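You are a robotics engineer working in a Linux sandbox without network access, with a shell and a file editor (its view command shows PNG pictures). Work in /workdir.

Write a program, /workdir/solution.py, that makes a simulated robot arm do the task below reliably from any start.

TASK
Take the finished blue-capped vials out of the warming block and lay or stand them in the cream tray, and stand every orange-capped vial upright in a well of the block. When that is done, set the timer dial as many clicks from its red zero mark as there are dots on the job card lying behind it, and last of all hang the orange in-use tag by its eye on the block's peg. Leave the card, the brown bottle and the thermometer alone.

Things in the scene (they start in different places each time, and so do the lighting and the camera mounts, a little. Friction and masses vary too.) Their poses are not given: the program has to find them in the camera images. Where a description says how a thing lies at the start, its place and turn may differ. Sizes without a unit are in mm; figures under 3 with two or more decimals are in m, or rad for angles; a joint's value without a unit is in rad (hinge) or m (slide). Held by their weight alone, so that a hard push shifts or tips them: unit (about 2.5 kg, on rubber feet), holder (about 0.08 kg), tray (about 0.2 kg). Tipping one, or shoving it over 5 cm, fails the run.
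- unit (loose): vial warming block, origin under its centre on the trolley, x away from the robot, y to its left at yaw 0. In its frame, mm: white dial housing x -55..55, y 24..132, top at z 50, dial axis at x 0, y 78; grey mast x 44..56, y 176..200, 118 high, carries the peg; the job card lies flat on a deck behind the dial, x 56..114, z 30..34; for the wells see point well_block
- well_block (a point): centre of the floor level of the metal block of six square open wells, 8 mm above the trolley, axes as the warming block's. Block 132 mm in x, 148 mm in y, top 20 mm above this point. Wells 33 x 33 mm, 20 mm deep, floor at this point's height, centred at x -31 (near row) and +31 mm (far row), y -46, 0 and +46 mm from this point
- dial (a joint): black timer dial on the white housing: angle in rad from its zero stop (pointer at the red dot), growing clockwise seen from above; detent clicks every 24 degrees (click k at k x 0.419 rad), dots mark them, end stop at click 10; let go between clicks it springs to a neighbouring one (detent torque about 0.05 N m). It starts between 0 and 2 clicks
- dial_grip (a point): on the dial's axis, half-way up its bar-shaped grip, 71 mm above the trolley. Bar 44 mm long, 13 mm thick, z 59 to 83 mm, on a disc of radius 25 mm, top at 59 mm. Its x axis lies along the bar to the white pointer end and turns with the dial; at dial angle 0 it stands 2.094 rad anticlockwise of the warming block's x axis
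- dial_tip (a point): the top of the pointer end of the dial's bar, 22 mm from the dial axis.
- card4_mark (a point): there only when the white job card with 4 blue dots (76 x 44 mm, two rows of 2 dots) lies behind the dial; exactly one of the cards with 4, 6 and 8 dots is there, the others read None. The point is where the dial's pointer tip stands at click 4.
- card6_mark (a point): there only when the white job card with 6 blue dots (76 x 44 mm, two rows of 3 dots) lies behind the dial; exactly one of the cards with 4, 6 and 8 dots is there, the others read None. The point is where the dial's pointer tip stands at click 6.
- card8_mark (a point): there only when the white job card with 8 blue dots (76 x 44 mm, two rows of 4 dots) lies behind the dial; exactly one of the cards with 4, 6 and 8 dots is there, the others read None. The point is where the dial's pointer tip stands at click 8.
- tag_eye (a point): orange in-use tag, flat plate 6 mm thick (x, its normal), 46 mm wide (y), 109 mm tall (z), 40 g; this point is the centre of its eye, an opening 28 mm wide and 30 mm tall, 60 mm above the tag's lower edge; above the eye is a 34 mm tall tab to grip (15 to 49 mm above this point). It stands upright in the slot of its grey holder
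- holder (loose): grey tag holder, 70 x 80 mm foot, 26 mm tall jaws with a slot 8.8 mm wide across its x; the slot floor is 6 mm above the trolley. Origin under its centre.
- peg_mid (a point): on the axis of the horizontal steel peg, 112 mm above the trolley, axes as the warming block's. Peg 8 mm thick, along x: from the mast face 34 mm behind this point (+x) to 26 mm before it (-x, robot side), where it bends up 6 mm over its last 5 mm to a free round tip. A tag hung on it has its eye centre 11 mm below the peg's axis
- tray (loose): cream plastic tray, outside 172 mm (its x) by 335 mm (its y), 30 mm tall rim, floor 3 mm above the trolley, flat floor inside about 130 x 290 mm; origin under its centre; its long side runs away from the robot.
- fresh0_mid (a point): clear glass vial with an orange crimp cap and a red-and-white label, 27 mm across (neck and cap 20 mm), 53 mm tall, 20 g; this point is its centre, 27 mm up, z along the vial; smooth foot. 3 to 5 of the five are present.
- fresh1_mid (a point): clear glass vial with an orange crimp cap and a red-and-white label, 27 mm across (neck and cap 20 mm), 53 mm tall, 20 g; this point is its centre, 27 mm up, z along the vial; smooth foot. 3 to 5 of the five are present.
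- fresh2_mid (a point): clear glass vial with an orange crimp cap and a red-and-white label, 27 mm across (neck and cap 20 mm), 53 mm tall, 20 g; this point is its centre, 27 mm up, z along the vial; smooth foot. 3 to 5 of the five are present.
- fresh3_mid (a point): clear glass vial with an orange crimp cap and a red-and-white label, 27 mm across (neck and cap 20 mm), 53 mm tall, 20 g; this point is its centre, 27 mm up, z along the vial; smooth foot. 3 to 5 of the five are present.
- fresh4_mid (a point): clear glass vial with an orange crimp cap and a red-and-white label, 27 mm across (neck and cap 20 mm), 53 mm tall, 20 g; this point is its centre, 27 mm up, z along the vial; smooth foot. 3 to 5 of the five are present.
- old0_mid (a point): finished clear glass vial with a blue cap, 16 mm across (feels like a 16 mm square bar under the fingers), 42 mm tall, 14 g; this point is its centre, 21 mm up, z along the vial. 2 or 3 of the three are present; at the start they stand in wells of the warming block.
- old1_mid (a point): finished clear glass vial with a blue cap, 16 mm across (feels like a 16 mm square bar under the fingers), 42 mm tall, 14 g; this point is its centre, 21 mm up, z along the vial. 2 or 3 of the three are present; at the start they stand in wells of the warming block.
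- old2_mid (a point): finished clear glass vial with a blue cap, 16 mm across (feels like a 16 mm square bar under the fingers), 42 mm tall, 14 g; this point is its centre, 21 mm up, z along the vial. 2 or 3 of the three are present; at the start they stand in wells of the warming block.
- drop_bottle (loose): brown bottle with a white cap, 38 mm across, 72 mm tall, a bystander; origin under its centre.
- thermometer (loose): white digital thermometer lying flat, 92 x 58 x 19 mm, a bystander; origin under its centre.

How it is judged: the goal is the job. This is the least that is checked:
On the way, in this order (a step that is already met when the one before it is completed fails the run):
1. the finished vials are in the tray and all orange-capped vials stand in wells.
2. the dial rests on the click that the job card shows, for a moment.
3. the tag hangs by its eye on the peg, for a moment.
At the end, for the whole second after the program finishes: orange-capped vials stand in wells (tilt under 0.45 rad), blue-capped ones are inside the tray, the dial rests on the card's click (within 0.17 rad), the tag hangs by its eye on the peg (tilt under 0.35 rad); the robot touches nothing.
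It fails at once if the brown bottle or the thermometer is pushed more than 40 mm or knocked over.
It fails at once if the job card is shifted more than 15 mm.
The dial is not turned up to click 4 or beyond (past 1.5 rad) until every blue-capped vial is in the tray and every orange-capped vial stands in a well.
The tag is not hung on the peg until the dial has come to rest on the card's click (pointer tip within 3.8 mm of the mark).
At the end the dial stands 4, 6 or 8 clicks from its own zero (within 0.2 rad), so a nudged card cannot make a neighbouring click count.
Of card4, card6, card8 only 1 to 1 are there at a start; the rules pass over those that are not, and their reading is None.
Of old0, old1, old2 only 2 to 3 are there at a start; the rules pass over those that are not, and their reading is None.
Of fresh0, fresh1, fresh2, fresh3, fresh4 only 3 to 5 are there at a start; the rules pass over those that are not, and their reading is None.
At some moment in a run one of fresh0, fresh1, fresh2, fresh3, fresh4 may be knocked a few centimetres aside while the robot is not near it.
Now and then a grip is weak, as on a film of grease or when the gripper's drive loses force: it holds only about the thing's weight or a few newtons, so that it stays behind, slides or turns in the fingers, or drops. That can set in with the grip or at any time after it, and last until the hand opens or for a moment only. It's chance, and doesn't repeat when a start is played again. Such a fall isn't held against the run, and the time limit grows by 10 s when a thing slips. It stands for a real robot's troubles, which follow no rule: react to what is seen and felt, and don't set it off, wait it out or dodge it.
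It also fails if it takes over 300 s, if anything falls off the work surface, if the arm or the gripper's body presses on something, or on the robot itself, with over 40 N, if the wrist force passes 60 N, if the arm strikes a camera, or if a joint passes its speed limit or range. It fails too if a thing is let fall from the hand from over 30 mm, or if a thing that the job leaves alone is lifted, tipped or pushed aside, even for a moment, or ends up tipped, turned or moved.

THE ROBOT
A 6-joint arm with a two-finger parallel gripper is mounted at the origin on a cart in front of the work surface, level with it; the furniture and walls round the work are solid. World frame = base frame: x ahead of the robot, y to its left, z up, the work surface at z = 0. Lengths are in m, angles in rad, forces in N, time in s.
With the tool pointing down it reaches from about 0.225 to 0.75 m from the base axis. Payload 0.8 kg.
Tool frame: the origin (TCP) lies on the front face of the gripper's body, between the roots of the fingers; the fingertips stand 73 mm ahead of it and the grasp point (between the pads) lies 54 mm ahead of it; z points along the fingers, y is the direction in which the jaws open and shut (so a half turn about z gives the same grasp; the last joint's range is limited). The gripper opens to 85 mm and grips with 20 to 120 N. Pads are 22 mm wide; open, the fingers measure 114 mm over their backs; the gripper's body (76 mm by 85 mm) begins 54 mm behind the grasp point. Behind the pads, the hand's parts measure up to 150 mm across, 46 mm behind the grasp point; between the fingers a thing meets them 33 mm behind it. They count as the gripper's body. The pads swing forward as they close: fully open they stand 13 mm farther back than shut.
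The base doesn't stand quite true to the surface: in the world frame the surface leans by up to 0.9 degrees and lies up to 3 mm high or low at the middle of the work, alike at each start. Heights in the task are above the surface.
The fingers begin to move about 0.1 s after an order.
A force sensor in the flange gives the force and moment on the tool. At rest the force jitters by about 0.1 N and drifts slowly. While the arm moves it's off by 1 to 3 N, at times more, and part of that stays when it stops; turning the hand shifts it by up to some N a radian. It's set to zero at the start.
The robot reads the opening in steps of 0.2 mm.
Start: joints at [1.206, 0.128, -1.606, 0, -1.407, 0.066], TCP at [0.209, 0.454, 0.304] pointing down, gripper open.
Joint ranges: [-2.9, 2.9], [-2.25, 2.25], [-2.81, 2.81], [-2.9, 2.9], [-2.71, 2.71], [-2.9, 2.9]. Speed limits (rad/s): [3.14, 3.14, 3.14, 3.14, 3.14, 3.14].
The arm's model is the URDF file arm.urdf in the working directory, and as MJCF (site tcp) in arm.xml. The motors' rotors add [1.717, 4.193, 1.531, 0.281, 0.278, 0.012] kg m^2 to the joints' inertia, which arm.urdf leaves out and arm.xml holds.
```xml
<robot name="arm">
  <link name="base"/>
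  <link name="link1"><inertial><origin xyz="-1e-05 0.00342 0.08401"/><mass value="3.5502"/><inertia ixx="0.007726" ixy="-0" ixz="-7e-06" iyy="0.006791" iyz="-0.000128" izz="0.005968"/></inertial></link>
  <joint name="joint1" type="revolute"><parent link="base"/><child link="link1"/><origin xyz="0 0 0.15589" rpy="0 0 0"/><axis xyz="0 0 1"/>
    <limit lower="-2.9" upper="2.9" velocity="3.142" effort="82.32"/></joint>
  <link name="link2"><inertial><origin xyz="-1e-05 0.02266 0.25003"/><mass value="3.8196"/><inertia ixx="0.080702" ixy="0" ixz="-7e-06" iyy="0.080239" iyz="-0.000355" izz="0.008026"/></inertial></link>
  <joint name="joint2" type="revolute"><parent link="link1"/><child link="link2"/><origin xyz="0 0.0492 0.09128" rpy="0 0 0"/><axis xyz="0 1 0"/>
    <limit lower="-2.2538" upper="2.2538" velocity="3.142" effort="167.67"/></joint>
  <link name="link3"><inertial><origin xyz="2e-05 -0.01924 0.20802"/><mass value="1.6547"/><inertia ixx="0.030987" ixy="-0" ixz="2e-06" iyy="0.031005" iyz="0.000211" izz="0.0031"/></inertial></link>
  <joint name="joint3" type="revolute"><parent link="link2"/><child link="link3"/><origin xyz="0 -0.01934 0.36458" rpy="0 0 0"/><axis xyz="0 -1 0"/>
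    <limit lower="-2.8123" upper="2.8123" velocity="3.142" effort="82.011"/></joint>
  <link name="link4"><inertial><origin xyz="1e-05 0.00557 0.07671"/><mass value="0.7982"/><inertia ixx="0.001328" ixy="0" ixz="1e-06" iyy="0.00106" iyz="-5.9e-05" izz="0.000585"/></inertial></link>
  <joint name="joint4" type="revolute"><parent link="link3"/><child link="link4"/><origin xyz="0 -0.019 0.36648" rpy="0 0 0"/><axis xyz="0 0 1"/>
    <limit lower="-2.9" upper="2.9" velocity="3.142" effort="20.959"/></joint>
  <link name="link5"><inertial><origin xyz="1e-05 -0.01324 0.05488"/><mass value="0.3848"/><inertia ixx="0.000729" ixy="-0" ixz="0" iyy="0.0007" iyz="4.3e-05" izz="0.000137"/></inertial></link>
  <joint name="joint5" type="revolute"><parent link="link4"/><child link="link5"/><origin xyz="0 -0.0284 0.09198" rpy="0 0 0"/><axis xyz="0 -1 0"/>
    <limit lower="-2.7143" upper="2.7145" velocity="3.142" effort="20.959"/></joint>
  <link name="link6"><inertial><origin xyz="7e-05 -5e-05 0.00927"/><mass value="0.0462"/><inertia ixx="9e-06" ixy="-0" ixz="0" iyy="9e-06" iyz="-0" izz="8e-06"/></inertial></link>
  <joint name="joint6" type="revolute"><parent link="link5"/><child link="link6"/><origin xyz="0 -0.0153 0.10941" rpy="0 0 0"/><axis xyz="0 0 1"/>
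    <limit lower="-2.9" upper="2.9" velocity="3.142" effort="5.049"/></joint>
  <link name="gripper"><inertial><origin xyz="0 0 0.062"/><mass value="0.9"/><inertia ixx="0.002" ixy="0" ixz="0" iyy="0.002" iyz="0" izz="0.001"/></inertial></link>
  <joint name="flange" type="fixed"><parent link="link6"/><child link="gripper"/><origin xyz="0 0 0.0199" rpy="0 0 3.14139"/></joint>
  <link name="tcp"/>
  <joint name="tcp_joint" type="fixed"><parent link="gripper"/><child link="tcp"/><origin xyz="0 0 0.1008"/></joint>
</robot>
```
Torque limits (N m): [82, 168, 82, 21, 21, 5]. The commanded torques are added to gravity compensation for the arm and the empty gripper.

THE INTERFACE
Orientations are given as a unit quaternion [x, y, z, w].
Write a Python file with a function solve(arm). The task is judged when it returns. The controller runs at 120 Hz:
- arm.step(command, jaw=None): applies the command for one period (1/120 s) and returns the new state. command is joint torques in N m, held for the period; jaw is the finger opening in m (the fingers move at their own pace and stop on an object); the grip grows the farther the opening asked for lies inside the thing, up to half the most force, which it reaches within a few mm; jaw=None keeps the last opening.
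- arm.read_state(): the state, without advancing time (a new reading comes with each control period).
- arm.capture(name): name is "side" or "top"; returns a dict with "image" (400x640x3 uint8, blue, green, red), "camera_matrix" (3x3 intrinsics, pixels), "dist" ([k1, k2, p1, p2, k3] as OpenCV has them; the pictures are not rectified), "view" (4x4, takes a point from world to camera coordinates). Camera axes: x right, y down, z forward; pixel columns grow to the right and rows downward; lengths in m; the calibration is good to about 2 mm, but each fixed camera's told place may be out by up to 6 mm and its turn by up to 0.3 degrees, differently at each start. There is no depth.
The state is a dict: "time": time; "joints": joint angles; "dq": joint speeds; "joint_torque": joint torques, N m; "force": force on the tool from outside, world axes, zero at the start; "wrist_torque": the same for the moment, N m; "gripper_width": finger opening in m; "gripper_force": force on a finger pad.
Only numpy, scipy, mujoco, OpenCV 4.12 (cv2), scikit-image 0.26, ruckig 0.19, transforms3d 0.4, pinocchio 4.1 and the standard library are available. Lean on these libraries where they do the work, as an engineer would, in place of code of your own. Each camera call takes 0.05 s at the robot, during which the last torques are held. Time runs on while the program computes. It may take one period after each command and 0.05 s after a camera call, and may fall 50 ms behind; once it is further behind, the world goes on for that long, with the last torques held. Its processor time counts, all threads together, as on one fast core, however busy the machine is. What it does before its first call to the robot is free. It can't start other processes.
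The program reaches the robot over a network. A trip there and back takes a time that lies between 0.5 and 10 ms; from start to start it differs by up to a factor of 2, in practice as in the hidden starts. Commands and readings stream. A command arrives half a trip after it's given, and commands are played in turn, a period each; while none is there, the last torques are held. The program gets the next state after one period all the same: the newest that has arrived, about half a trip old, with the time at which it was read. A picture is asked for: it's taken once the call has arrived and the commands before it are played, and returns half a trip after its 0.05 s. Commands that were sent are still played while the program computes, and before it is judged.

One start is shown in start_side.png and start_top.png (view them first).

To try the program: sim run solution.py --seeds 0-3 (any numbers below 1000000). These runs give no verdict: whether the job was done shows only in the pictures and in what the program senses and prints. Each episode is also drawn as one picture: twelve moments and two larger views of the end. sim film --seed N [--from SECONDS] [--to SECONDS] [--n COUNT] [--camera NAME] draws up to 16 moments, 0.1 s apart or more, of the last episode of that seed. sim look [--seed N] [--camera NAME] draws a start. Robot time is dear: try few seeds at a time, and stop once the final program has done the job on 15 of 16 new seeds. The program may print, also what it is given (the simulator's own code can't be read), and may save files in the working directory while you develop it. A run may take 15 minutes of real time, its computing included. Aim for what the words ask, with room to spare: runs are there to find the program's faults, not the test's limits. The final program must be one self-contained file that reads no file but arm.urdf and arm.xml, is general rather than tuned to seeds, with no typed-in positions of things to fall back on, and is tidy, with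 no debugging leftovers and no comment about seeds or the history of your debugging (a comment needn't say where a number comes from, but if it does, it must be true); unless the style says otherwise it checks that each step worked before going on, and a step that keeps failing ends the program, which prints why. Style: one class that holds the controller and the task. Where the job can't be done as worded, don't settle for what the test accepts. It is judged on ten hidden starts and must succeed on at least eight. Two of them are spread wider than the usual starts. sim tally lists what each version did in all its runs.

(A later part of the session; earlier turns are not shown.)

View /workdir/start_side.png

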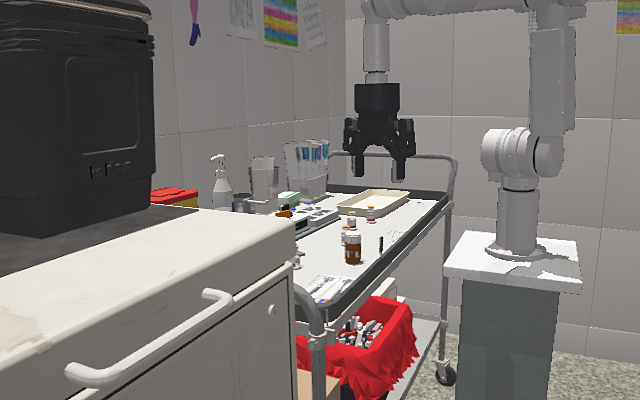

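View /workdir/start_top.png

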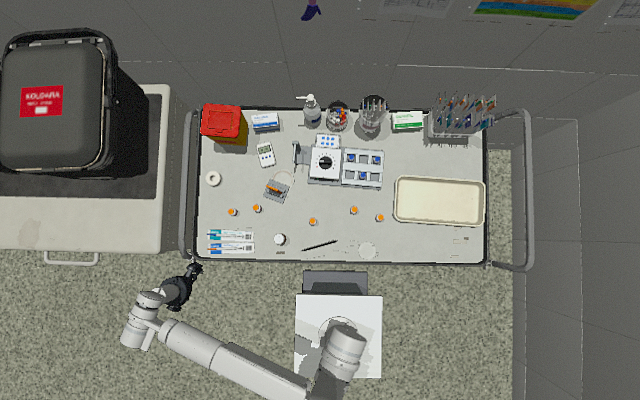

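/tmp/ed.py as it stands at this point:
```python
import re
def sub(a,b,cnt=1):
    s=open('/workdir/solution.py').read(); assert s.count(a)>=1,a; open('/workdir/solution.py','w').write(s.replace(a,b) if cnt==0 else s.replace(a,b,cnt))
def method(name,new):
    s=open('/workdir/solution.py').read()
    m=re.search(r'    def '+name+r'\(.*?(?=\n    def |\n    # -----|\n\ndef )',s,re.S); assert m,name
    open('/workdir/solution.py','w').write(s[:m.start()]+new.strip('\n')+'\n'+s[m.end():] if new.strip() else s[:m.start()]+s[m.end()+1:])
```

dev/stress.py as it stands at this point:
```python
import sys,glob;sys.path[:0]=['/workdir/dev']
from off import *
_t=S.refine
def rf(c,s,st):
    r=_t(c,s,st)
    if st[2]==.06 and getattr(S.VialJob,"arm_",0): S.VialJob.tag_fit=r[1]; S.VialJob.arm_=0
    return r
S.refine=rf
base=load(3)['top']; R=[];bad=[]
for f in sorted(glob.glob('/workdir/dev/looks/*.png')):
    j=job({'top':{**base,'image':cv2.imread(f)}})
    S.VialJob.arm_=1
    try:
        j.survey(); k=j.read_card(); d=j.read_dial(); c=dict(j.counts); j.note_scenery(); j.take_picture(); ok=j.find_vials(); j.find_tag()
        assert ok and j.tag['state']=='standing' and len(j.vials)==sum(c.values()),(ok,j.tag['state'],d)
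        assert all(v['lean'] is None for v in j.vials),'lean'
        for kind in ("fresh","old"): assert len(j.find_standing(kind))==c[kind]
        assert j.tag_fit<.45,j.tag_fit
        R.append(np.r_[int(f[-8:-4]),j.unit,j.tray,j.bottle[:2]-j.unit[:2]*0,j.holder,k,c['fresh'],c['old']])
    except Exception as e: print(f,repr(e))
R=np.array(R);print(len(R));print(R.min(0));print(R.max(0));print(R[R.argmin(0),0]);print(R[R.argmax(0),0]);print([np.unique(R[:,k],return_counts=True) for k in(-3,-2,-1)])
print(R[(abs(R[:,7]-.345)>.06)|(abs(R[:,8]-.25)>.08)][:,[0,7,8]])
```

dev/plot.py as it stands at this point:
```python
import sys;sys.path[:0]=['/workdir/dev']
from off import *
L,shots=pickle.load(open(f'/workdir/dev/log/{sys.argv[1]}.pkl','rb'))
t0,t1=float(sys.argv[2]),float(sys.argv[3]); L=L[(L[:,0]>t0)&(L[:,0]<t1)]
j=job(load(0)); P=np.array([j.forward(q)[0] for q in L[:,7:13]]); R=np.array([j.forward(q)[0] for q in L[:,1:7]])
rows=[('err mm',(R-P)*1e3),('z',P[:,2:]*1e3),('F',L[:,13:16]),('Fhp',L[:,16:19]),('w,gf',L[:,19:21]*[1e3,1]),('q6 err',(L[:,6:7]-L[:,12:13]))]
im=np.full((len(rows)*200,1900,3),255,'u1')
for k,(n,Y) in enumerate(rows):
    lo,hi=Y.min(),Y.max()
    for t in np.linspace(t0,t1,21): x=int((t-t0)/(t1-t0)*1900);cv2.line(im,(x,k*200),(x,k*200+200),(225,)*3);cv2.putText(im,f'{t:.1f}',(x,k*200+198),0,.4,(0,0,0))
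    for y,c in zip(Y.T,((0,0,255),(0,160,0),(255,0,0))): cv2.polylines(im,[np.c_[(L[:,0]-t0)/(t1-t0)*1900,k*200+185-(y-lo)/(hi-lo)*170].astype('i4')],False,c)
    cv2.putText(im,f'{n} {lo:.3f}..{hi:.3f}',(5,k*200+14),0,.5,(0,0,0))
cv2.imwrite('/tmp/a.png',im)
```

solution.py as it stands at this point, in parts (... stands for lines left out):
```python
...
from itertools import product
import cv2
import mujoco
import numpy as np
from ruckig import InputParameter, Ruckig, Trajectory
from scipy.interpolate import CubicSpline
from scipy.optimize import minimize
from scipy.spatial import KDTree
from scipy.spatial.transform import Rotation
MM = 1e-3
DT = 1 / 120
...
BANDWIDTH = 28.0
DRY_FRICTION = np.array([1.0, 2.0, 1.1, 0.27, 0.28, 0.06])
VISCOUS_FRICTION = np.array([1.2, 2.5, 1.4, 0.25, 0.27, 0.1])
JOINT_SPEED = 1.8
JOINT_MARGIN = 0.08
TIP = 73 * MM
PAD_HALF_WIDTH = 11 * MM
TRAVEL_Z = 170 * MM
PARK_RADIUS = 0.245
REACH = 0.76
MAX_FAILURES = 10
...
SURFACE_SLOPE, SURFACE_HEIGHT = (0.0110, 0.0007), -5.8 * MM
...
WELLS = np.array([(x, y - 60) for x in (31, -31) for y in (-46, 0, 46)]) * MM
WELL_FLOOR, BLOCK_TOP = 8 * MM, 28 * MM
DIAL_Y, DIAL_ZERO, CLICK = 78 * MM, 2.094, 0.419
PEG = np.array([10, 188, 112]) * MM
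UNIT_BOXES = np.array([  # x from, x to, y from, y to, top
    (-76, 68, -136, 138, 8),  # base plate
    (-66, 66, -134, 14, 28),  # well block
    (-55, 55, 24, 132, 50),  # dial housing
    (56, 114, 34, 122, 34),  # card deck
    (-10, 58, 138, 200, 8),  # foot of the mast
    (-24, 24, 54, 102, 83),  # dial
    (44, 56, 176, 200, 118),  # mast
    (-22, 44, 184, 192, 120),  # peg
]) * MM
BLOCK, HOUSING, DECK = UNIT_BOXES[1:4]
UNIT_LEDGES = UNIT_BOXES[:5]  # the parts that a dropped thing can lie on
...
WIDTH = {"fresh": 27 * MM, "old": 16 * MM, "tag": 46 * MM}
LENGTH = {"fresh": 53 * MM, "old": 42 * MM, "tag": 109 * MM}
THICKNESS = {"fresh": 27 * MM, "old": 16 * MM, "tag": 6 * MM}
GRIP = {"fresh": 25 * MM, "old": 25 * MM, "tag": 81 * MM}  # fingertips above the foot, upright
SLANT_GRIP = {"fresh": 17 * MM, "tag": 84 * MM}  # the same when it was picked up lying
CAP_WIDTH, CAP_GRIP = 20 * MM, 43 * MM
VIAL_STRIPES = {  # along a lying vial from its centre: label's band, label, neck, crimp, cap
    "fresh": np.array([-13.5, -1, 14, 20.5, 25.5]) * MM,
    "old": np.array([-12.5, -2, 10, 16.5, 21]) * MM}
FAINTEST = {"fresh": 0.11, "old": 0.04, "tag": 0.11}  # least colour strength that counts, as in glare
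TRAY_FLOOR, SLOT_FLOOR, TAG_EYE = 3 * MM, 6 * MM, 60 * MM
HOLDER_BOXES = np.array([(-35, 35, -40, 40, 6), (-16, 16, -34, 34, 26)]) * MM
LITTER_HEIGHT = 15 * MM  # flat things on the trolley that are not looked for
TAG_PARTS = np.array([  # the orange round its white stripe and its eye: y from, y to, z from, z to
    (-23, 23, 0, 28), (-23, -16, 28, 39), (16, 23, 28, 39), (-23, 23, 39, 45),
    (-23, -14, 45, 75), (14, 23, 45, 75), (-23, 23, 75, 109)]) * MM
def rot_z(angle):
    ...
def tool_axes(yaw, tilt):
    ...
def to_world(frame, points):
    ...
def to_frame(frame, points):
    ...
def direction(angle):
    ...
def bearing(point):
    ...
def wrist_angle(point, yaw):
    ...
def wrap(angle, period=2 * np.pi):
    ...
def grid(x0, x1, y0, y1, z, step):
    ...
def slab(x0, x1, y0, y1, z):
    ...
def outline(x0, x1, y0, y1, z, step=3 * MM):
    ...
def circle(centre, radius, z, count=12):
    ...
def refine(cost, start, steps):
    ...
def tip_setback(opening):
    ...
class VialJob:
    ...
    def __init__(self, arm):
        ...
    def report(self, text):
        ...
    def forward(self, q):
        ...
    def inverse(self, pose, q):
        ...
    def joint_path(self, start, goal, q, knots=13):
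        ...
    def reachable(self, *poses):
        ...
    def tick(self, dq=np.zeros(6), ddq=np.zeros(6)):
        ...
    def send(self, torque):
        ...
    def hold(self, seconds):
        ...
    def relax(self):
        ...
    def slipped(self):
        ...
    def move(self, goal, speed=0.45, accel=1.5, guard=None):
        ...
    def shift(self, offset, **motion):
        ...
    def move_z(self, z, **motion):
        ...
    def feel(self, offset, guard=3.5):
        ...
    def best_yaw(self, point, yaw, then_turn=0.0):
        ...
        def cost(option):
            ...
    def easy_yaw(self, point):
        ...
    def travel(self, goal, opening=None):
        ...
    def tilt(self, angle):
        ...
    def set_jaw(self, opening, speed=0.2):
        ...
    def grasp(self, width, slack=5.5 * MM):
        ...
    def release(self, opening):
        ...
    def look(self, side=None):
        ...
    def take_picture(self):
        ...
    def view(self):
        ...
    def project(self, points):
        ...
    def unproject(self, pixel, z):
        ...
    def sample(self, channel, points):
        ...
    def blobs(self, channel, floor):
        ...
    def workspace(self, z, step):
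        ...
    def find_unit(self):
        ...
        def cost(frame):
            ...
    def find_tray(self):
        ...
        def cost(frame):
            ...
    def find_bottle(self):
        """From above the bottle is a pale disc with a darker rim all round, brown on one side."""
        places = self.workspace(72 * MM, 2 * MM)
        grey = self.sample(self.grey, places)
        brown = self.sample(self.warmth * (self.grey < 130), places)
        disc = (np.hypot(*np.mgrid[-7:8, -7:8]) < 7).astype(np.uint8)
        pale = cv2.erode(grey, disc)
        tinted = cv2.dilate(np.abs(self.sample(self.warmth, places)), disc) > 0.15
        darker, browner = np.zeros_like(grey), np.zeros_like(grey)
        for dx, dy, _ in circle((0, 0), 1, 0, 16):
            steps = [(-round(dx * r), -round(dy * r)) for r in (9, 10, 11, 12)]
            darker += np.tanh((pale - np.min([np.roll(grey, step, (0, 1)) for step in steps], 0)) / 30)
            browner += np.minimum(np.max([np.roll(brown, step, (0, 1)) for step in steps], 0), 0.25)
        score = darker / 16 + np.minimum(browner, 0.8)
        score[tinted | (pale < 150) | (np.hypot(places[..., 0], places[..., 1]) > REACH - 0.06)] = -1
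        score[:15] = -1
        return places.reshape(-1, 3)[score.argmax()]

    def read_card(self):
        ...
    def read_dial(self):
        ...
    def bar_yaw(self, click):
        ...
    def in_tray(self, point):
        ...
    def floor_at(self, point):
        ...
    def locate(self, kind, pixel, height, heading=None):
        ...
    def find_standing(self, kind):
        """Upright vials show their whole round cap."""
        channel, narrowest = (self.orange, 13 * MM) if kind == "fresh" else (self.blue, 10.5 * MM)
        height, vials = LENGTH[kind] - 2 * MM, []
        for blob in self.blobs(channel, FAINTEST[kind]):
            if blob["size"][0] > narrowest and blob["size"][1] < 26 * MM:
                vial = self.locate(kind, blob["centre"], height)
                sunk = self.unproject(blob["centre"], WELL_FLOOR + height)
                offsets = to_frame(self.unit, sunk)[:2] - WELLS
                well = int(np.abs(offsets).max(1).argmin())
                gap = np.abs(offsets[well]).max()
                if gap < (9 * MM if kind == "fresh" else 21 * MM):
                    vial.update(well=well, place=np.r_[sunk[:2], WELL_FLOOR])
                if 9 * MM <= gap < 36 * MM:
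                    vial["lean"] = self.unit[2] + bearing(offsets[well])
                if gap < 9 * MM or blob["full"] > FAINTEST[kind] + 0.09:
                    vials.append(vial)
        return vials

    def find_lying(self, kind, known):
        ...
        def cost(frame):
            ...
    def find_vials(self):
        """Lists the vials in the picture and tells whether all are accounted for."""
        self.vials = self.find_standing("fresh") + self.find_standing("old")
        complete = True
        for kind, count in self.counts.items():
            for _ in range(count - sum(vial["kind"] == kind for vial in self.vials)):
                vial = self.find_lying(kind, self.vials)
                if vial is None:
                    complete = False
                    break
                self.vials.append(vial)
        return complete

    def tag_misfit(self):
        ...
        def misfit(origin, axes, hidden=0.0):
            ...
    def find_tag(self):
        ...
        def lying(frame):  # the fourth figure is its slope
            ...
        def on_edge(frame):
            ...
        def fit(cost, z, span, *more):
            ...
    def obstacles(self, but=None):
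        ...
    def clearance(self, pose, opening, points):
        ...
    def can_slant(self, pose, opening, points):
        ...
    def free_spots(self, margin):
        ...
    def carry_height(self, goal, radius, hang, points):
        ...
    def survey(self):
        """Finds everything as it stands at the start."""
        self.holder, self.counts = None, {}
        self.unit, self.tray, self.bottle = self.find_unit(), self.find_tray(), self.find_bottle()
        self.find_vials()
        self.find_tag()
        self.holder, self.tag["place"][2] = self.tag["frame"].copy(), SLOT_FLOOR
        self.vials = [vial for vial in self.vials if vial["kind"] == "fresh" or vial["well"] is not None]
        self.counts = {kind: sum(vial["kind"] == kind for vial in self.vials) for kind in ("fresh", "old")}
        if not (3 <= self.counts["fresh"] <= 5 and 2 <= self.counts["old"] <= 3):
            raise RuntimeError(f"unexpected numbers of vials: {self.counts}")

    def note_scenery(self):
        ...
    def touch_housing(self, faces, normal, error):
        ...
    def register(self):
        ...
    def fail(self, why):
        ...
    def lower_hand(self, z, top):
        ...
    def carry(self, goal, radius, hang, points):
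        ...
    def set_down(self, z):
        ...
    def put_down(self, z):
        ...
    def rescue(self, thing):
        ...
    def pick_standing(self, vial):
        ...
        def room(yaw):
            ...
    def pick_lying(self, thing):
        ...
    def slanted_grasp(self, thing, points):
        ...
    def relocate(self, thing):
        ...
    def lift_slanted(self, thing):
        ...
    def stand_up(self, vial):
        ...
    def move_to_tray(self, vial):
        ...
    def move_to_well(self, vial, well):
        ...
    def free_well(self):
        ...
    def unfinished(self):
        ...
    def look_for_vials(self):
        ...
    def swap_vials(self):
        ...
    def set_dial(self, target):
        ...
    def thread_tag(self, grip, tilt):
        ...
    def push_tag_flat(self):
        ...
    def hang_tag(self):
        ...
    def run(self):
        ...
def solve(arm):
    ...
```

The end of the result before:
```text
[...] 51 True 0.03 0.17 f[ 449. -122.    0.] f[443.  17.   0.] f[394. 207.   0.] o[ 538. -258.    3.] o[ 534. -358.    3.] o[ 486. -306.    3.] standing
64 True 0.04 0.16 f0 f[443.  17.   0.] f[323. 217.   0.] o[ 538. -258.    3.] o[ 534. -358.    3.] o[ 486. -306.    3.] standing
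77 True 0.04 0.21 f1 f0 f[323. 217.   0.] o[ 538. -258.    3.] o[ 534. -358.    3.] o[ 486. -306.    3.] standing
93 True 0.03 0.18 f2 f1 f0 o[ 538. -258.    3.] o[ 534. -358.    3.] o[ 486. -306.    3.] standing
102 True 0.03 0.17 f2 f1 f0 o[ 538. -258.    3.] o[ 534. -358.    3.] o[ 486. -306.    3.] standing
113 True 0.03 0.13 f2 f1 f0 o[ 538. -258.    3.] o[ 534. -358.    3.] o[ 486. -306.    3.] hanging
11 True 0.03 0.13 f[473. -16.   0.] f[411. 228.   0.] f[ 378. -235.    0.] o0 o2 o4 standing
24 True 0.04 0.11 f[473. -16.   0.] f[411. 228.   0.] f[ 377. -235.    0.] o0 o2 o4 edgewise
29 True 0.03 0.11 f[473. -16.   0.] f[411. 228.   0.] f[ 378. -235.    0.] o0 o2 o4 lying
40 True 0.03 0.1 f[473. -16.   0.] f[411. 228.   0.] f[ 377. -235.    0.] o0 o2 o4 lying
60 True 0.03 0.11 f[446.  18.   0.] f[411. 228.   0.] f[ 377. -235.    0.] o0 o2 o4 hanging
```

```bash
cd /workdir; cat > /tmp/p.py <<'E'
from ed import *
sub('''        score[tinted | (pale < 150) | (np.hypot(places[..., 0], places[..., 1]) > REACH - 0.06)] = -1
        score[:15] = -1
''','''        inside = (places[..., 0] > PARK_RADIUS + 0.03) & (np.hypot(places[..., 0], places[..., 1]) < REACH - 0.06)
        score[tinted | (pale < 150) | ~inside] = -1
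''')
sub('''        for blob in self.blobs(channel, FAINTEST[kind]):
''','''        for blob in sorted(self.blobs(channel, FAINTEST[kind]), key=lambda blob: -blob["full"]):
''')
sub('''                    vials.append(vial)
        return vials''','''                    vials.append(vial)
        return vials[:self.counts.get(kind)]''')
sub('"""Upright vials show their whole round cap."""','"""The vials that show their whole round cap, no more of them than there were at the start."""')
sub('''        self.holder, self.counts = None, {}
''','')
E
PYTHONPATH=/tmp python /tmp/p.py; python dev/stress.py | head -2; sed -n '/def find_vials/,$p' solution.py | head -470 | tail -300 | grep -n "dbg" ; awk 'length>118' solution.py; time sim run solution.py --seeds 100-103
```

```text
150
[1000.        0.5186   -0.0561   -0.2179    0.4374   -0.3943   -0.0969    0.2849    0.176     0.4409    0.221    -0.6974    4.        3.        2.    ]
            if np.linalg.norm(points[:, :2] - self.pose[:2], axis=1).min() > 25 * MM and not self.in_tray(self.pose[:3]):
        self.report(f"{self.counts['old']} finished and {self.counts['fresh']} fresh vials, {target} dots on the card")
seed 100: ran (99.68 s, 0.5 s of it while the program computed)
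  peaks (forces smoothed over 0.04 s; joint_speed as a share of its limit): {'wrist_N': 12.6, 'joint_speed': 0.58}
  printed:
       0.1 s  3 finished and 3 fresh vials, 6 dots on the card
      10.2 s  the camera was off by [3.3 8.6] mm
      12.3 s  6 to go: standing old vial at [ 636. -123.    8.] mm
      21.4 s  5 to go: standing old vial at [581. -65.   8.] mm
      31.4 s  4 to go: standing old vial at [651. -30.   8.] mm
      41.7 s  3 to go: standing fresh vial at [512. -50.   0.] mm
      52.6 s  2 to go: standing fresh vial at [456. 150.   0.] mm
      66.1 s  1 to go: standing fresh vial at [403. 255.   0.] mm
      78.6 s  turning the dial from click 2 to 6
      85.9 s  fetching the standing tag at [530. 335.   6.] mm
      98.1 s  done: vials swapped, dial set, tag on the peg
seed 101: ran (103.22 s, 0.57 s of it while the program computed)
  peaks (forces smoothed over 0.04 s; joint_speed as a share of its limit): {'wrist_N': 10.89, 'joint_speed': 0.58}
  printed:
       0.1 s  2 finished and 4 fresh vials, 8 dots on the card
       9.7 s  the camera was off by [-1.4  0.8] mm
      11.7 s  6 to go: standing old vial at [ 645. -106.    8.] mm
      21.1 s  5 to go: standing old vial at [583. -57.   8.] mm
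      30.8 s  4 to go: standing fresh vial at [472. -13.   0.] mm
      43.8 s  3 to go: standing fresh vial at [414. -79.   0.] mm
      56.8 s  2 to go: standing fresh vial at [ 445. -143.    0.] mm
      70.4 s  1 to go: standing fresh vial at [429. 215.   0.] mm
      82.1 s  turning the dial from click 2 to 8
      89.9 s  fetching the standing tag at [510. 347.   6.] mm
     101.7 s  done: vials swapped, dial set, tag on the peg
seed 102: ran (104.62 s, 0.42 s of it while the program computed)
  peaks (forces smoothed over 0.04 s; joint_speed as a share of its limit): {'wrist_N': 9.23, 'joint_speed': 0.58}
  printed:
       0.1 s  3 finished and 3 fresh vials, 6 dots on the card
       9.1 s  the camera was off by [-6.2 -4. ] mm
      11.1 s  6 to go: standing old vial at [616. -95.   8.] mm
      20.2 s  5 to go: standing old vial at [558. -41.   8.] mm
      29.7 s  4 to go: standing old vial at [620.  -2.   8.] mm
      40.5 s  3 to go: standing fresh vial at [ 421. -131.    0.] mm
      53.5 s  2 to go: standing fresh vial at [438. 229.   0.] mm
      68.4 s  1 to go: standing fresh vial at [520. 299.   0.] mm
      83.4 s  turning the dial from click 2 to 6
      90.7 s  fetching the standing tag at [588. 383.   6.] mm
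     103.1 s  done: vials swapped, dial set, tag on the peg
seed 103: ran (110.57 s, 0.41 s of it while the program computed)
  peaks (forces smoothed over 0.04 s; joint_speed as a share of its limit): {'wrist_N': 10.72, 'joint_speed': 0.57}
  printed:
       0.1 s  2 finished and 4 fresh vials, 4 dots on the card
       8.7 s  the camera was off by [  0.1 -11.4] mm
      10.7 s  6 to go: standing old vial at [576. -57.   8.] mm
      19.8 s  5 to go: standing old vial at [628.  -8.   8.] mm
      30.0 s  4 to go: standing fresh vial at [434. -72.   0.] mm
      43.1 s  3 to go: standing fresh vial at [454.  60.   0.] mm
      49.0 s  poor grasp: 25.6 mm for 27 mm, with 1 N
      51.1 s  that vial is not in its place yet
      51.1 s  3 to go: standing fresh vial at [455.  60.   0.] mm
      64.4 s  2 to go: standing fresh vial at [459. 243.   0.] mm
      78.2 s  1 to go: standing fresh vial at [402. 277.   0.] mm
      90.3 s  turning the dial from click 1 to 4
      97.2 s  fetching the standing tag at [545. 294.   6.] mm
     109.0 s  done: vials swapped, dial set, tag on the peg
seed 100 drawn, picture: /workdir/pics/film_42_100.png
seed 101 drawn, picture: /workdir/pics/film_42_101.png
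seed 102 drawn, picture: /workdir/pics/film_42_102.png
seed 103 drawn, picture: /workdir/pics/film_42_103.png
4 run

real	3m20.049s
user	0m0.052s
sys	0m0.008s
```

```bash
cd /workdir; cat > dev/ends.py <<'E'
import sys,glob,cv2,numpy as np,os
T=[]
for s in sys.argv[1:]:
    f=max(glob.glob(f'/workdir/pics/film_*_{s}.png'),key=os.path.getmtime); im=cv2.imread(f)
    a=cv2.resize(im[795:985,160:480],None,fx=2.3,fy=2.3,interpolation=2); b=cv2.resize(im[865:985,830:900],(254,a.shape[0]),interpolation=2)
    t=np.hstack([a,b]); cv2.putText(t,s,(5,20),0,.7,(0,255,255),2); T.append(t)
cv2.imwrite('/tmp/a.png',np.vstack([np.hstack(T[i:i+2]) for i in range(0,len(T),2)]))
E
python dev/ends.py 100 101 102 103; sed -n '/# -* handling/,$p' solution.py
```

View /tmp/a.png

```text
    # --------------------------------------------------------------- handling

    def fail(self, why):
        """Notes a step that did not work; too many end the program."""
        self.failures += 1
        self.report(why)
        if self.failures > MAX_FAILURES:
            raise RuntimeError(f"too many failed steps, the last one: {why}")

    def lower_hand(self, z, top):
        """Lowers the hand, slowly below top. Returns False if the fingers meet something."""
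        if self.pose[2] > top + 10 * MM and not self.move_z(top + 8 * MM, speed=0.3, guard=12):
            return False
        return self.move_z(z, speed=0.05, accel=0.6, guard=5)

    def carry(self, goal, radius, hang, points):
        """Carries the held thing low and level to above the goal. Returns False if it slips or is blocked."""
        self.relax()
        z = max(self.carry_height(goal, radius, hang, points), self.pose[2])
        return (self.move_z(z, speed=0.12, accel=0.5, guard=20)
                and self.move(np.r_[goal[:2], z, goal[3:]], speed=0.2, accel=0.5, guard=8))

    def set_down(self, z):
        """Lowers the held thing until it touches, with the fingertips at most 3 mm below z."""
        self.held_width = None
        if self.pose[2] < z + 8 * MM or self.move_z(z + 6 * MM, speed=0.04, accel=0.4, guard=4):
            self.feel((0, 0, z - 3 * MM - self.pose[2]))

    def put_down(self, z):
        self.set_down(z)
        self.release(min(self.state["gripper_width"] + 18 * MM, 85 * MM))

    def rescue(self, thing):
        """After a slip, a bump or a crooked grasp, puts whatever is still in the hand down on the bare trolley."""
        kind, points = thing["kind"], self.obstacles(but=thing)
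        for _ in range(3):
            self.hold(0.3)
            self.held_width = self.state["gripper_width"]
            if self.held_width < 3 * MM:
                self.release(30 * MM)
                return
            if np.linalg.norm(points[:, :2] - self.pose[:2], axis=1).min() > 25 * MM and not self.in_tray(self.pose[:3]):
                break
            self.relax()
            spot = self.free_spots(45 * MM)[0]
            if self.carry(np.r_[spot, self.easy_yaw(spot), self.pose[4]], 35 * MM, LENGTH[kind], points):
                break
        self.put_down(12 * MM)

    def pick_standing(self, vial):
        """Grasps an upright vial. Returns the height of the grip above its foot, or None.

        Where there is room, a light pinch across the final grasp centres a fresh vial first.
        One that is hemmed in is taken by its cap, one that leans is taken across its lean.
        """
        kind, foot, points = vial["kind"], vial["place"], self.obstacles(but=vial)
        leaning = vial["lean"] is not None
        points = points[points[:, 2] > foot[2] + 15 * MM]
        width, grip, turns = WIDTH[kind], GRIP[kind], np.arange(-6, 6) * np.pi / 12
        wanted = vial["lean"] + np.pi / 2 if leaning else self.unit[2]

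        def room(yaw):
            return self.clearance(np.r_[foot + (0, 0, grip), yaw, 0], width + 18 * MM, points)

        if kind == "fresh" and not leaning and max(room(wanted + turn) for turn in turns) < 2 * MM:
            width, grip = CAP_WIDTH, CAP_GRIP
        rooms = np.array([room(wanted + turn) for turn in turns])
        both = np.minimum(rooms, np.roll(rooms, 6))
        pinch = width == WIDTH["fresh"] and not leaning and both.max() > 5 * MM
        merit = both if pinch else rooms if kind == "fresh" and not leaning else np.minimum(rooms, 2 * MM)
        yaw = first = self.best_yaw(foot, wanted + turns[np.argmax(merit - MM * np.abs(turns))])
        if pinch:
            first = min((yaw - np.pi / 2, yaw + np.pi / 2), key=lambda option: abs(wrist_angle(foot, option)))
        z, top, opening = foot[2] + grip, foot[2] + LENGTH[kind], width + 18 * MM
        self.travel(np.r_[foot, first], opening)
        if pinch:
            if not self.lower_hand(z, top):
                return None
            self.set_jaw(width - 0.5 * MM, speed=0.04)
            self.hold(0.15)
            self.set_jaw(opening)
            if min(room(option) for option in np.linspace(first, yaw, 7)) < 8 * MM:
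                self.move_z(TRAVEL_Z)
            self.move(np.r_[self.pose[:3], yaw, 0])
        if leaning:
            self.lower_hand(BLOCK_TOP + 10 * MM, top)
            return grip if self.grasp(width, slack=12 * MM) else None
        return grip if self.lower_hand(z, top) and self.grasp(width) else None

    def pick_lying(self, thing):
        """Grasps a lying thing from straight above, across it or end to end.

        Each of those grasps is slid and skewed as far as it takes to find room. The roomiest
        is tried first, the next after a miss.
        """
        kind, place, heading = thing["kind"], thing["place"], thing["heading"]
        grasps = [(0.0, heading + np.pi / 2, WIDTH[kind])]
        if kind == "tag":
            grasps += [(along, heading + np.pi / 2, WIDTH[kind]) for along in (30 * MM, -30 * MM)]
        else:
            grasps += [(0.0, heading, LENGTH[kind])]
        points = self.obstacles(but=thing)
        points = points[(points[:, 2] > place[2] + 2 * MM) & (np.linalg.norm(points - place, axis=1) < 0.2)]
        options = []
        for along, yaw, width in grasps:
            point = place + along * direction(heading) + (0, 0, THICKNESS[kind] / 6 - tip_setback(width))
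            variants = []
            for skew, slide in product(np.linspace(-0.45, 0.45, 7), np.linspace(-9, 9, 7) * MM):
                pose = np.r_[point + slide * direction(yaw + skew + np.pi / 2), yaw + skew, 0]
                room = min(self.clearance(pose, width + 16 * MM, points), 4 * MM)
                variants.append((room - 4 * MM * abs(skew) - 0.15 * abs(slide), pose, width))
            options.append(max(variants, key=lambda variant: variant[0]))
        _, pose, width = sorted(options, key=lambda option: -option[0])[self.misses % len(options)]
        pose[3] = self.best_yaw(pose, pose[3])
        self.travel(pose, width + 16 * MM)
        if not self.lower_hand(pose[2], place[2] + 35 * MM):
            self.shift((0, 0, MM + tip_setback(width + 16 * MM) - tip_setback(width)))
        self.misses = 0 if self.grasp(width) else self.misses + 1
        return self.misses == 0

    def slanted_grasp(self, thing, points):
        """A tilted pose that grasps a thing lying on the trolley so that it can be turned upright, or None."""
        kind, heading = thing["kind"], thing["heading"]
        point = thing["place"] + (SLANT_GRIP[kind] - LENGTH[kind] / 2) * direction(heading)
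        yaw = bearing(point) + wrap(heading - bearing(point)) - np.pi / 2
        for slant in (0.9, 0.7):
            z = thing["place"][2] + THICKNESS[kind] / 10 + PAD_HALF_WIDTH * np.sin(slant)
            pose = np.r_[point[:2], z, yaw, -slant]
            pose[:3] += tip_setback(WIDTH[kind]) * tool_axes(yaw, -slant)[:, 2]
            if self.can_slant(pose, WIDTH[kind] + 16 * MM, points):
                return pose
        return None

    def relocate(self, thing):
        """Lays a lying thing down where, and so that, it can be grasped at a slant."""
        if not self.pick_lying(thing):
            return
        kind, points = thing["kind"], self.obstacles(but=thing)
        self.relax()
        for spot in self.free_spots(LENGTH[kind] / 2 + 25 * MM):
            for heading in bearing(spot) + np.array([1.3, -1.3]):
                yaw = self.pose[3] + heading - thing["heading"]
                yaw += 2 * np.pi * round(wrist_angle(spot, yaw) / (2 * np.pi))
                if (abs(wrist_angle(spot, yaw)) < 2.6
                        and self.slanted_grasp({**thing, "place": spot, "heading": heading}, points) is not None):
                    if not self.carry(np.r_[spot, yaw, 0], LENGTH[kind] * 0.8, 10 * MM, points):
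                        return self.rescue(thing)
                    return self.put_down(THICKNESS[kind] / 6 + MM)
        self.rescue(thing)

    def lift_slanted(self, thing):
        """Picks a lying thing up at a slant. Returns the tilt at which it will be upright, or None."""
        points = self.obstacles(but=thing)
        tip = LENGTH[thing["kind"]] / 2 * direction(thing["heading"])
        flat = all(self.floor_at(thing["place"] + s * tip) == 0 for s in (-1, 0, 1))
        pose = self.slanted_grasp(thing, points) if flat and not self.misses else None
        if pose is None:
            self.relocate(thing)
            return None
        self.travel(pose, WIDTH[thing["kind"]] + 16 * MM)
        self.tilt(pose[4])
        if not (self.lower_hand(pose[2], 40 * MM) and self.grasp(WIDTH[thing["kind"]])):
            self.misses += 1
            return None
        return pose[4] + np.pi / 2

    # ------------------------------------------------------------------ vials

    def stand_up(self, vial):
        """Stands a fallen fresh vial upright on the trolley."""
        upright = self.lift_slanted(vial)
        if upright is None:
            return
        points = self.obstacles(but=vial)
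        self.move_z(70 * MM, speed=0.12, accel=0.5)
        self.relax()
        for spot in self.free_spots(55 * MM):
            for yaw in sorted(bearing(spot) - np.array([0, np.pi]), key=lambda option: abs(option - self.pose[3])):
                pose = np.r_[spot[:2], SLANT_GRIP["fresh"], yaw, upright]
                if self.can_slant(pose, WIDTH["fresh"] + 18 * MM, points):
                    self.move_z(TRAVEL_Z, speed=0.2, accel=0.5)
                    self.move(np.r_[spot[:2], TRAVEL_Z, yaw, 0], speed=0.2, accel=0.5)
                    self.tilt(upright)
                    self.move_z(pose[2] + 30 * MM, speed=0.2, accel=0.5, guard=8)
                    return self.put_down(pose[2] - 2 * MM)
        self.rescue(vial)

    def move_to_tray(self, vial):
        if vial["heading"] is None:
            grip = self.pick_standing(vial)
        else:
            grip = THICKNESS["old"] / 6 if self.pick_lying(vial) else None
        if grip is None:
            return
        spots = to_world(self.tray, grid(-25 * MM, 25 * MM, -110 * MM, 110 * MM, 0, 25 * MM).reshape(-1, 3))
        others = [other["place"] for other in self.vials if other is not vial]
        spot = min(spots, key=lambda s: np.linalg.norm(s - vial["place"])
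                   + sum(10 * max(0, 65 * MM - np.linalg.norm(s - other)) for other in others))
        goal = np.r_[spot, self.easy_yaw(spot), 0]
        if not self.carry(goal, 22 * MM if vial["heading"] is None else 35 * MM, grip, self.obstacles(but=vial)):
            return self.rescue(vial)
        self.put_down(TRAY_FLOOR + grip)

    def move_to_well(self, vial, well):
        grip = self.pick_standing(vial)
        if grip is None:
            return
        if vial["lean"] is not None:
            return self.rescue(vial)
        points = self.obstacles(but=vial)
        centre = to_world(self.unit, np.r_[WELLS[well], 0])
        porch = to_world(self.unit, (-110 * MM, WELLS[well, 1], 0))
        yaw = self.best_yaw(centre, self.unit[2])
        if not (self.carry(np.r_[porch, yaw, 0], 26 * MM, grip, points)
                and self.carry(np.r_[centre, yaw, 0], 22 * MM, grip, points)):
            return self.rescue(vial)
        for offset in np.vstack([np.zeros(3), circle((0, 0), 3.5 * MM, 0, 6)]):
            self.move(np.r_[centre[:2] + offset[:2], self.pose[2:]], speed=0.05, accel=0.5, guard=5)
            self.set_down(WELL_FLOOR + grip)
            if self.pose[2] < BLOCK_TOP + grip - 3 * MM:
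                return self.release(37 * MM)
            self.report("the vial met the well's rim")
            self.shift((0, 0, 4 * MM))
        self.rescue(vial)

    def free_well(self):
        """The first empty well, far row first, that no stray vial covers."""
        taken = {vial["well"] for vial in self.vials}
        strays = [to_frame(self.unit, vial["place"])[:2] for vial in self.vials if vial["well"] is None]
        return min(set(range(len(WELLS))) - taken,
                   key=lambda well: (any(np.linalg.norm(WELLS[well] - s) < 45 * MM for s in strays), well))

    def unfinished(self):
        """The vials still to be moved, in the order to take them: old ones, then the nearest fresh ones."""
        old = [v for v in self.vials if v["kind"] == "old" and not self.in_tray(v["place"])]
        fresh = [v for v in self.vials if v["kind"] == "fresh" and v["well"] is None]
        porch = to_world(self.unit, (-110 * MM, WELLS[1, 1], 0))
        return (sorted(old, key=lambda v: np.linalg.norm(v["place"][:2] - self.tray[:2]))
                + sorted(fresh, key=lambda v: np.linalg.norm(v["place"] - porch)))

    def look_for_vials(self):
        for side in (None, 0.9, -0.9):
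            self.look(side)
            if self.find_vials():
                return
        raise RuntimeError("a vial has gone out of sight")

    def swap_vials(self):
        self.look_for_vials()
        while todo := self.unfinished():
            vial = todo[0]
            self.report(f"{len(todo)} to go: {'standing' if vial['heading'] is None else 'lying'} "
                        f"{vial['kind']} vial at {np.round(vial['place'] / MM)} mm")
            if vial["kind"] == "old":
                self.move_to_tray(vial)
            elif vial["heading"] is None:
                self.move_to_well(vial, self.free_well())
            else:
                self.stand_up(vial)
            self.look_for_vials()
            if len(self.unfinished()) >= len(todo):
                self.fail("that vial is not in its place yet")

    # ----------------------------------------------------------- dial and tag

    def set_dial(self, target):
        point = to_world(self.unit, (0, DIAL_Y, 65 * MM))
        while (click := self.read_dial()) != target:
            self.report(f"turning the dial from click {click} to {target}")
            turn = -CLICK * (target - click)
            yaw = self.best_yaw(point, self.bar_yaw(click) + np.pi / 2, then_turn=turn)
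            while abs(wrist_angle(point, yaw + turn)) > 2.7:
                turn -= np.sign(turn) * CLICK
            self.travel(np.r_[point, yaw], opening=36 * MM)
            if self.lower_hand(point[2], 83 * MM) and self.grasp(13 * MM):
                self.move(np.r_[point, yaw + turn, 0], guard=20)
                self.hold(0.3)
                self.release(36 * MM)
            self.look()
            if self.read_dial() != target:
                self.fail("the dial is not on the card's click yet")

    def thread_tag(self, grip, tilt):
        """Takes the held tag to the peg, slides its eye on and lets it down.

        If the peg does not enter, the tag may have slid in the fingers: its lower edge
        is touched on the trolley to measure how low it hangs, and it is tried again.
        """
        porch = to_world(self.unit, (-52 * MM, PEG[1], 0))
        yaw = self.unit[2] - np.pi / 2 if tilt else self.best_yaw(porch, self.unit[2])
        points = self.obstacles(but=self.tag)
        for _ in range(3):
            z = PEG[2] + 3 * MM + grip - TAG_EYE
            if tilt:
                self.move_z(TRAVEL_Z, speed=0.2, accel=0.5)
                self.move(np.r_[porch[:2], TRAVEL_Z, yaw, 0], speed=0.2, accel=0.5)
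                self.tilt(tilt)
                arrived = self.move_z(z, speed=0.08, accel=0.4, guard=8)
            else:
                x, y, _ = to_frame(self.unit, self.pose[:3])
                corner = to_world(self.unit, (min(x, -40 * MM), y, 0))
                arrived = self.move_z(z, speed=0.08, accel=0.4, guard=20) and all(
                    self.move(np.r_[spot[:2], z, yaw, 0], speed=0.2, accel=0.5, guard=8) for spot in (corner, porch))
            if not arrived:
                break
            if self.shift(direction(self.unit[2]) * (PEG[0] + 52 * MM), speed=0.03, accel=0.3, guard=3.5):
                self.feel((0, 0, -18 * MM), guard=2.5)
                self.release(self.state["gripper_width"] + 18 * MM)
                self.move_z(TRAVEL_Z + 10 * MM, speed=0.1)
                return
            self.move(np.r_[porch[:2], self.pose[2:]], speed=0.05, accel=0.4)
            if self.slipped():
                break
            self.fail("the peg did not enter the tag's eye")
            self.relax()
            spot = self.free_spots(40 * MM)[0]
            if tilt or not self.carry(np.r_[spot, yaw, 0], 35 * MM, LENGTH["tag"], points):
                break
            self.feel((0, 0, grip - 5 * MM - self.pose[2]))
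            grip = self.pose[2]
        self.rescue(self.tag)

    def push_tag_flat(self):
        """Tips the tag off its long edge, towards the side with more room."""
        points, normal = self.obstacles(but=self.tag), direction(self.tag["frame"][2])
        place = self.tag["place"] + (0, 0, 32 * MM)
        push = max((normal, -normal), key=lambda d: np.linalg.norm(points - place - 40 * MM * d, axis=1).min())
        start = place - 27 * MM * push
        self.travel(np.r_[start, self.best_yaw(start, self.tag["frame"][2])], opening=0.0)
        if self.lower_hand(start[2], place[2] + 20 * MM):
            self.shift(38 * MM * push, speed=0.04, accel=0.4, guard=5)

    def hang_tag(self):
        self.find_tag()
        while self.tag["state"] != "hanging":
            self.report(f"fetching the {self.tag['state']} tag at {np.round(self.tag['place'] / MM)} mm")
            if self.tag["state"] == "standing":
                point = self.tag["place"] + (0, 0, GRIP["tag"])
                self.travel(np.r_[point, self.best_yaw(point, self.tag["frame"][2])], opening=30 * MM)
                if self.lower_hand(point[2], SLOT_FLOOR + LENGTH["tag"]) and self.grasp(THICKNESS["tag"]):
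                    self.thread_tag(GRIP["tag"], 0.0)
            elif self.tag["state"] == "edgewise":
                self.push_tag_flat()
            elif (upright := self.lift_slanted(self.tag)) is not None:
                self.thread_tag(SLANT_GRIP["tag"], upright)
            self.look()
            self.find_tag()
            if self.tag["state"] != "hanging":
                self.fail("the tag is not on the peg yet")

    def run(self):
        self.take_picture()
        self.survey()
        target = self.read_card()
        self.note_scenery()
        self.report(f"{self.counts['old']} finished and {self.counts['fresh']} fresh vials, {target} dots on the card")
        self.register()
        self.swap_vials()
        self.set_dial(target)
        self.hang_tag()
        if not self.find_vials() or self.unfinished() or self.read_dial() != target:
            raise RuntimeError("the last look shows a vial or the dial out of place")
        self.report("done: vials swapped, dial set, tag on the peg")


def solve(arm):
    job = VialJob(arm)
    try:
        job.run()
    except RuntimeError as error:
        job.report(f"giving up: {error}")
    job.relax()
```

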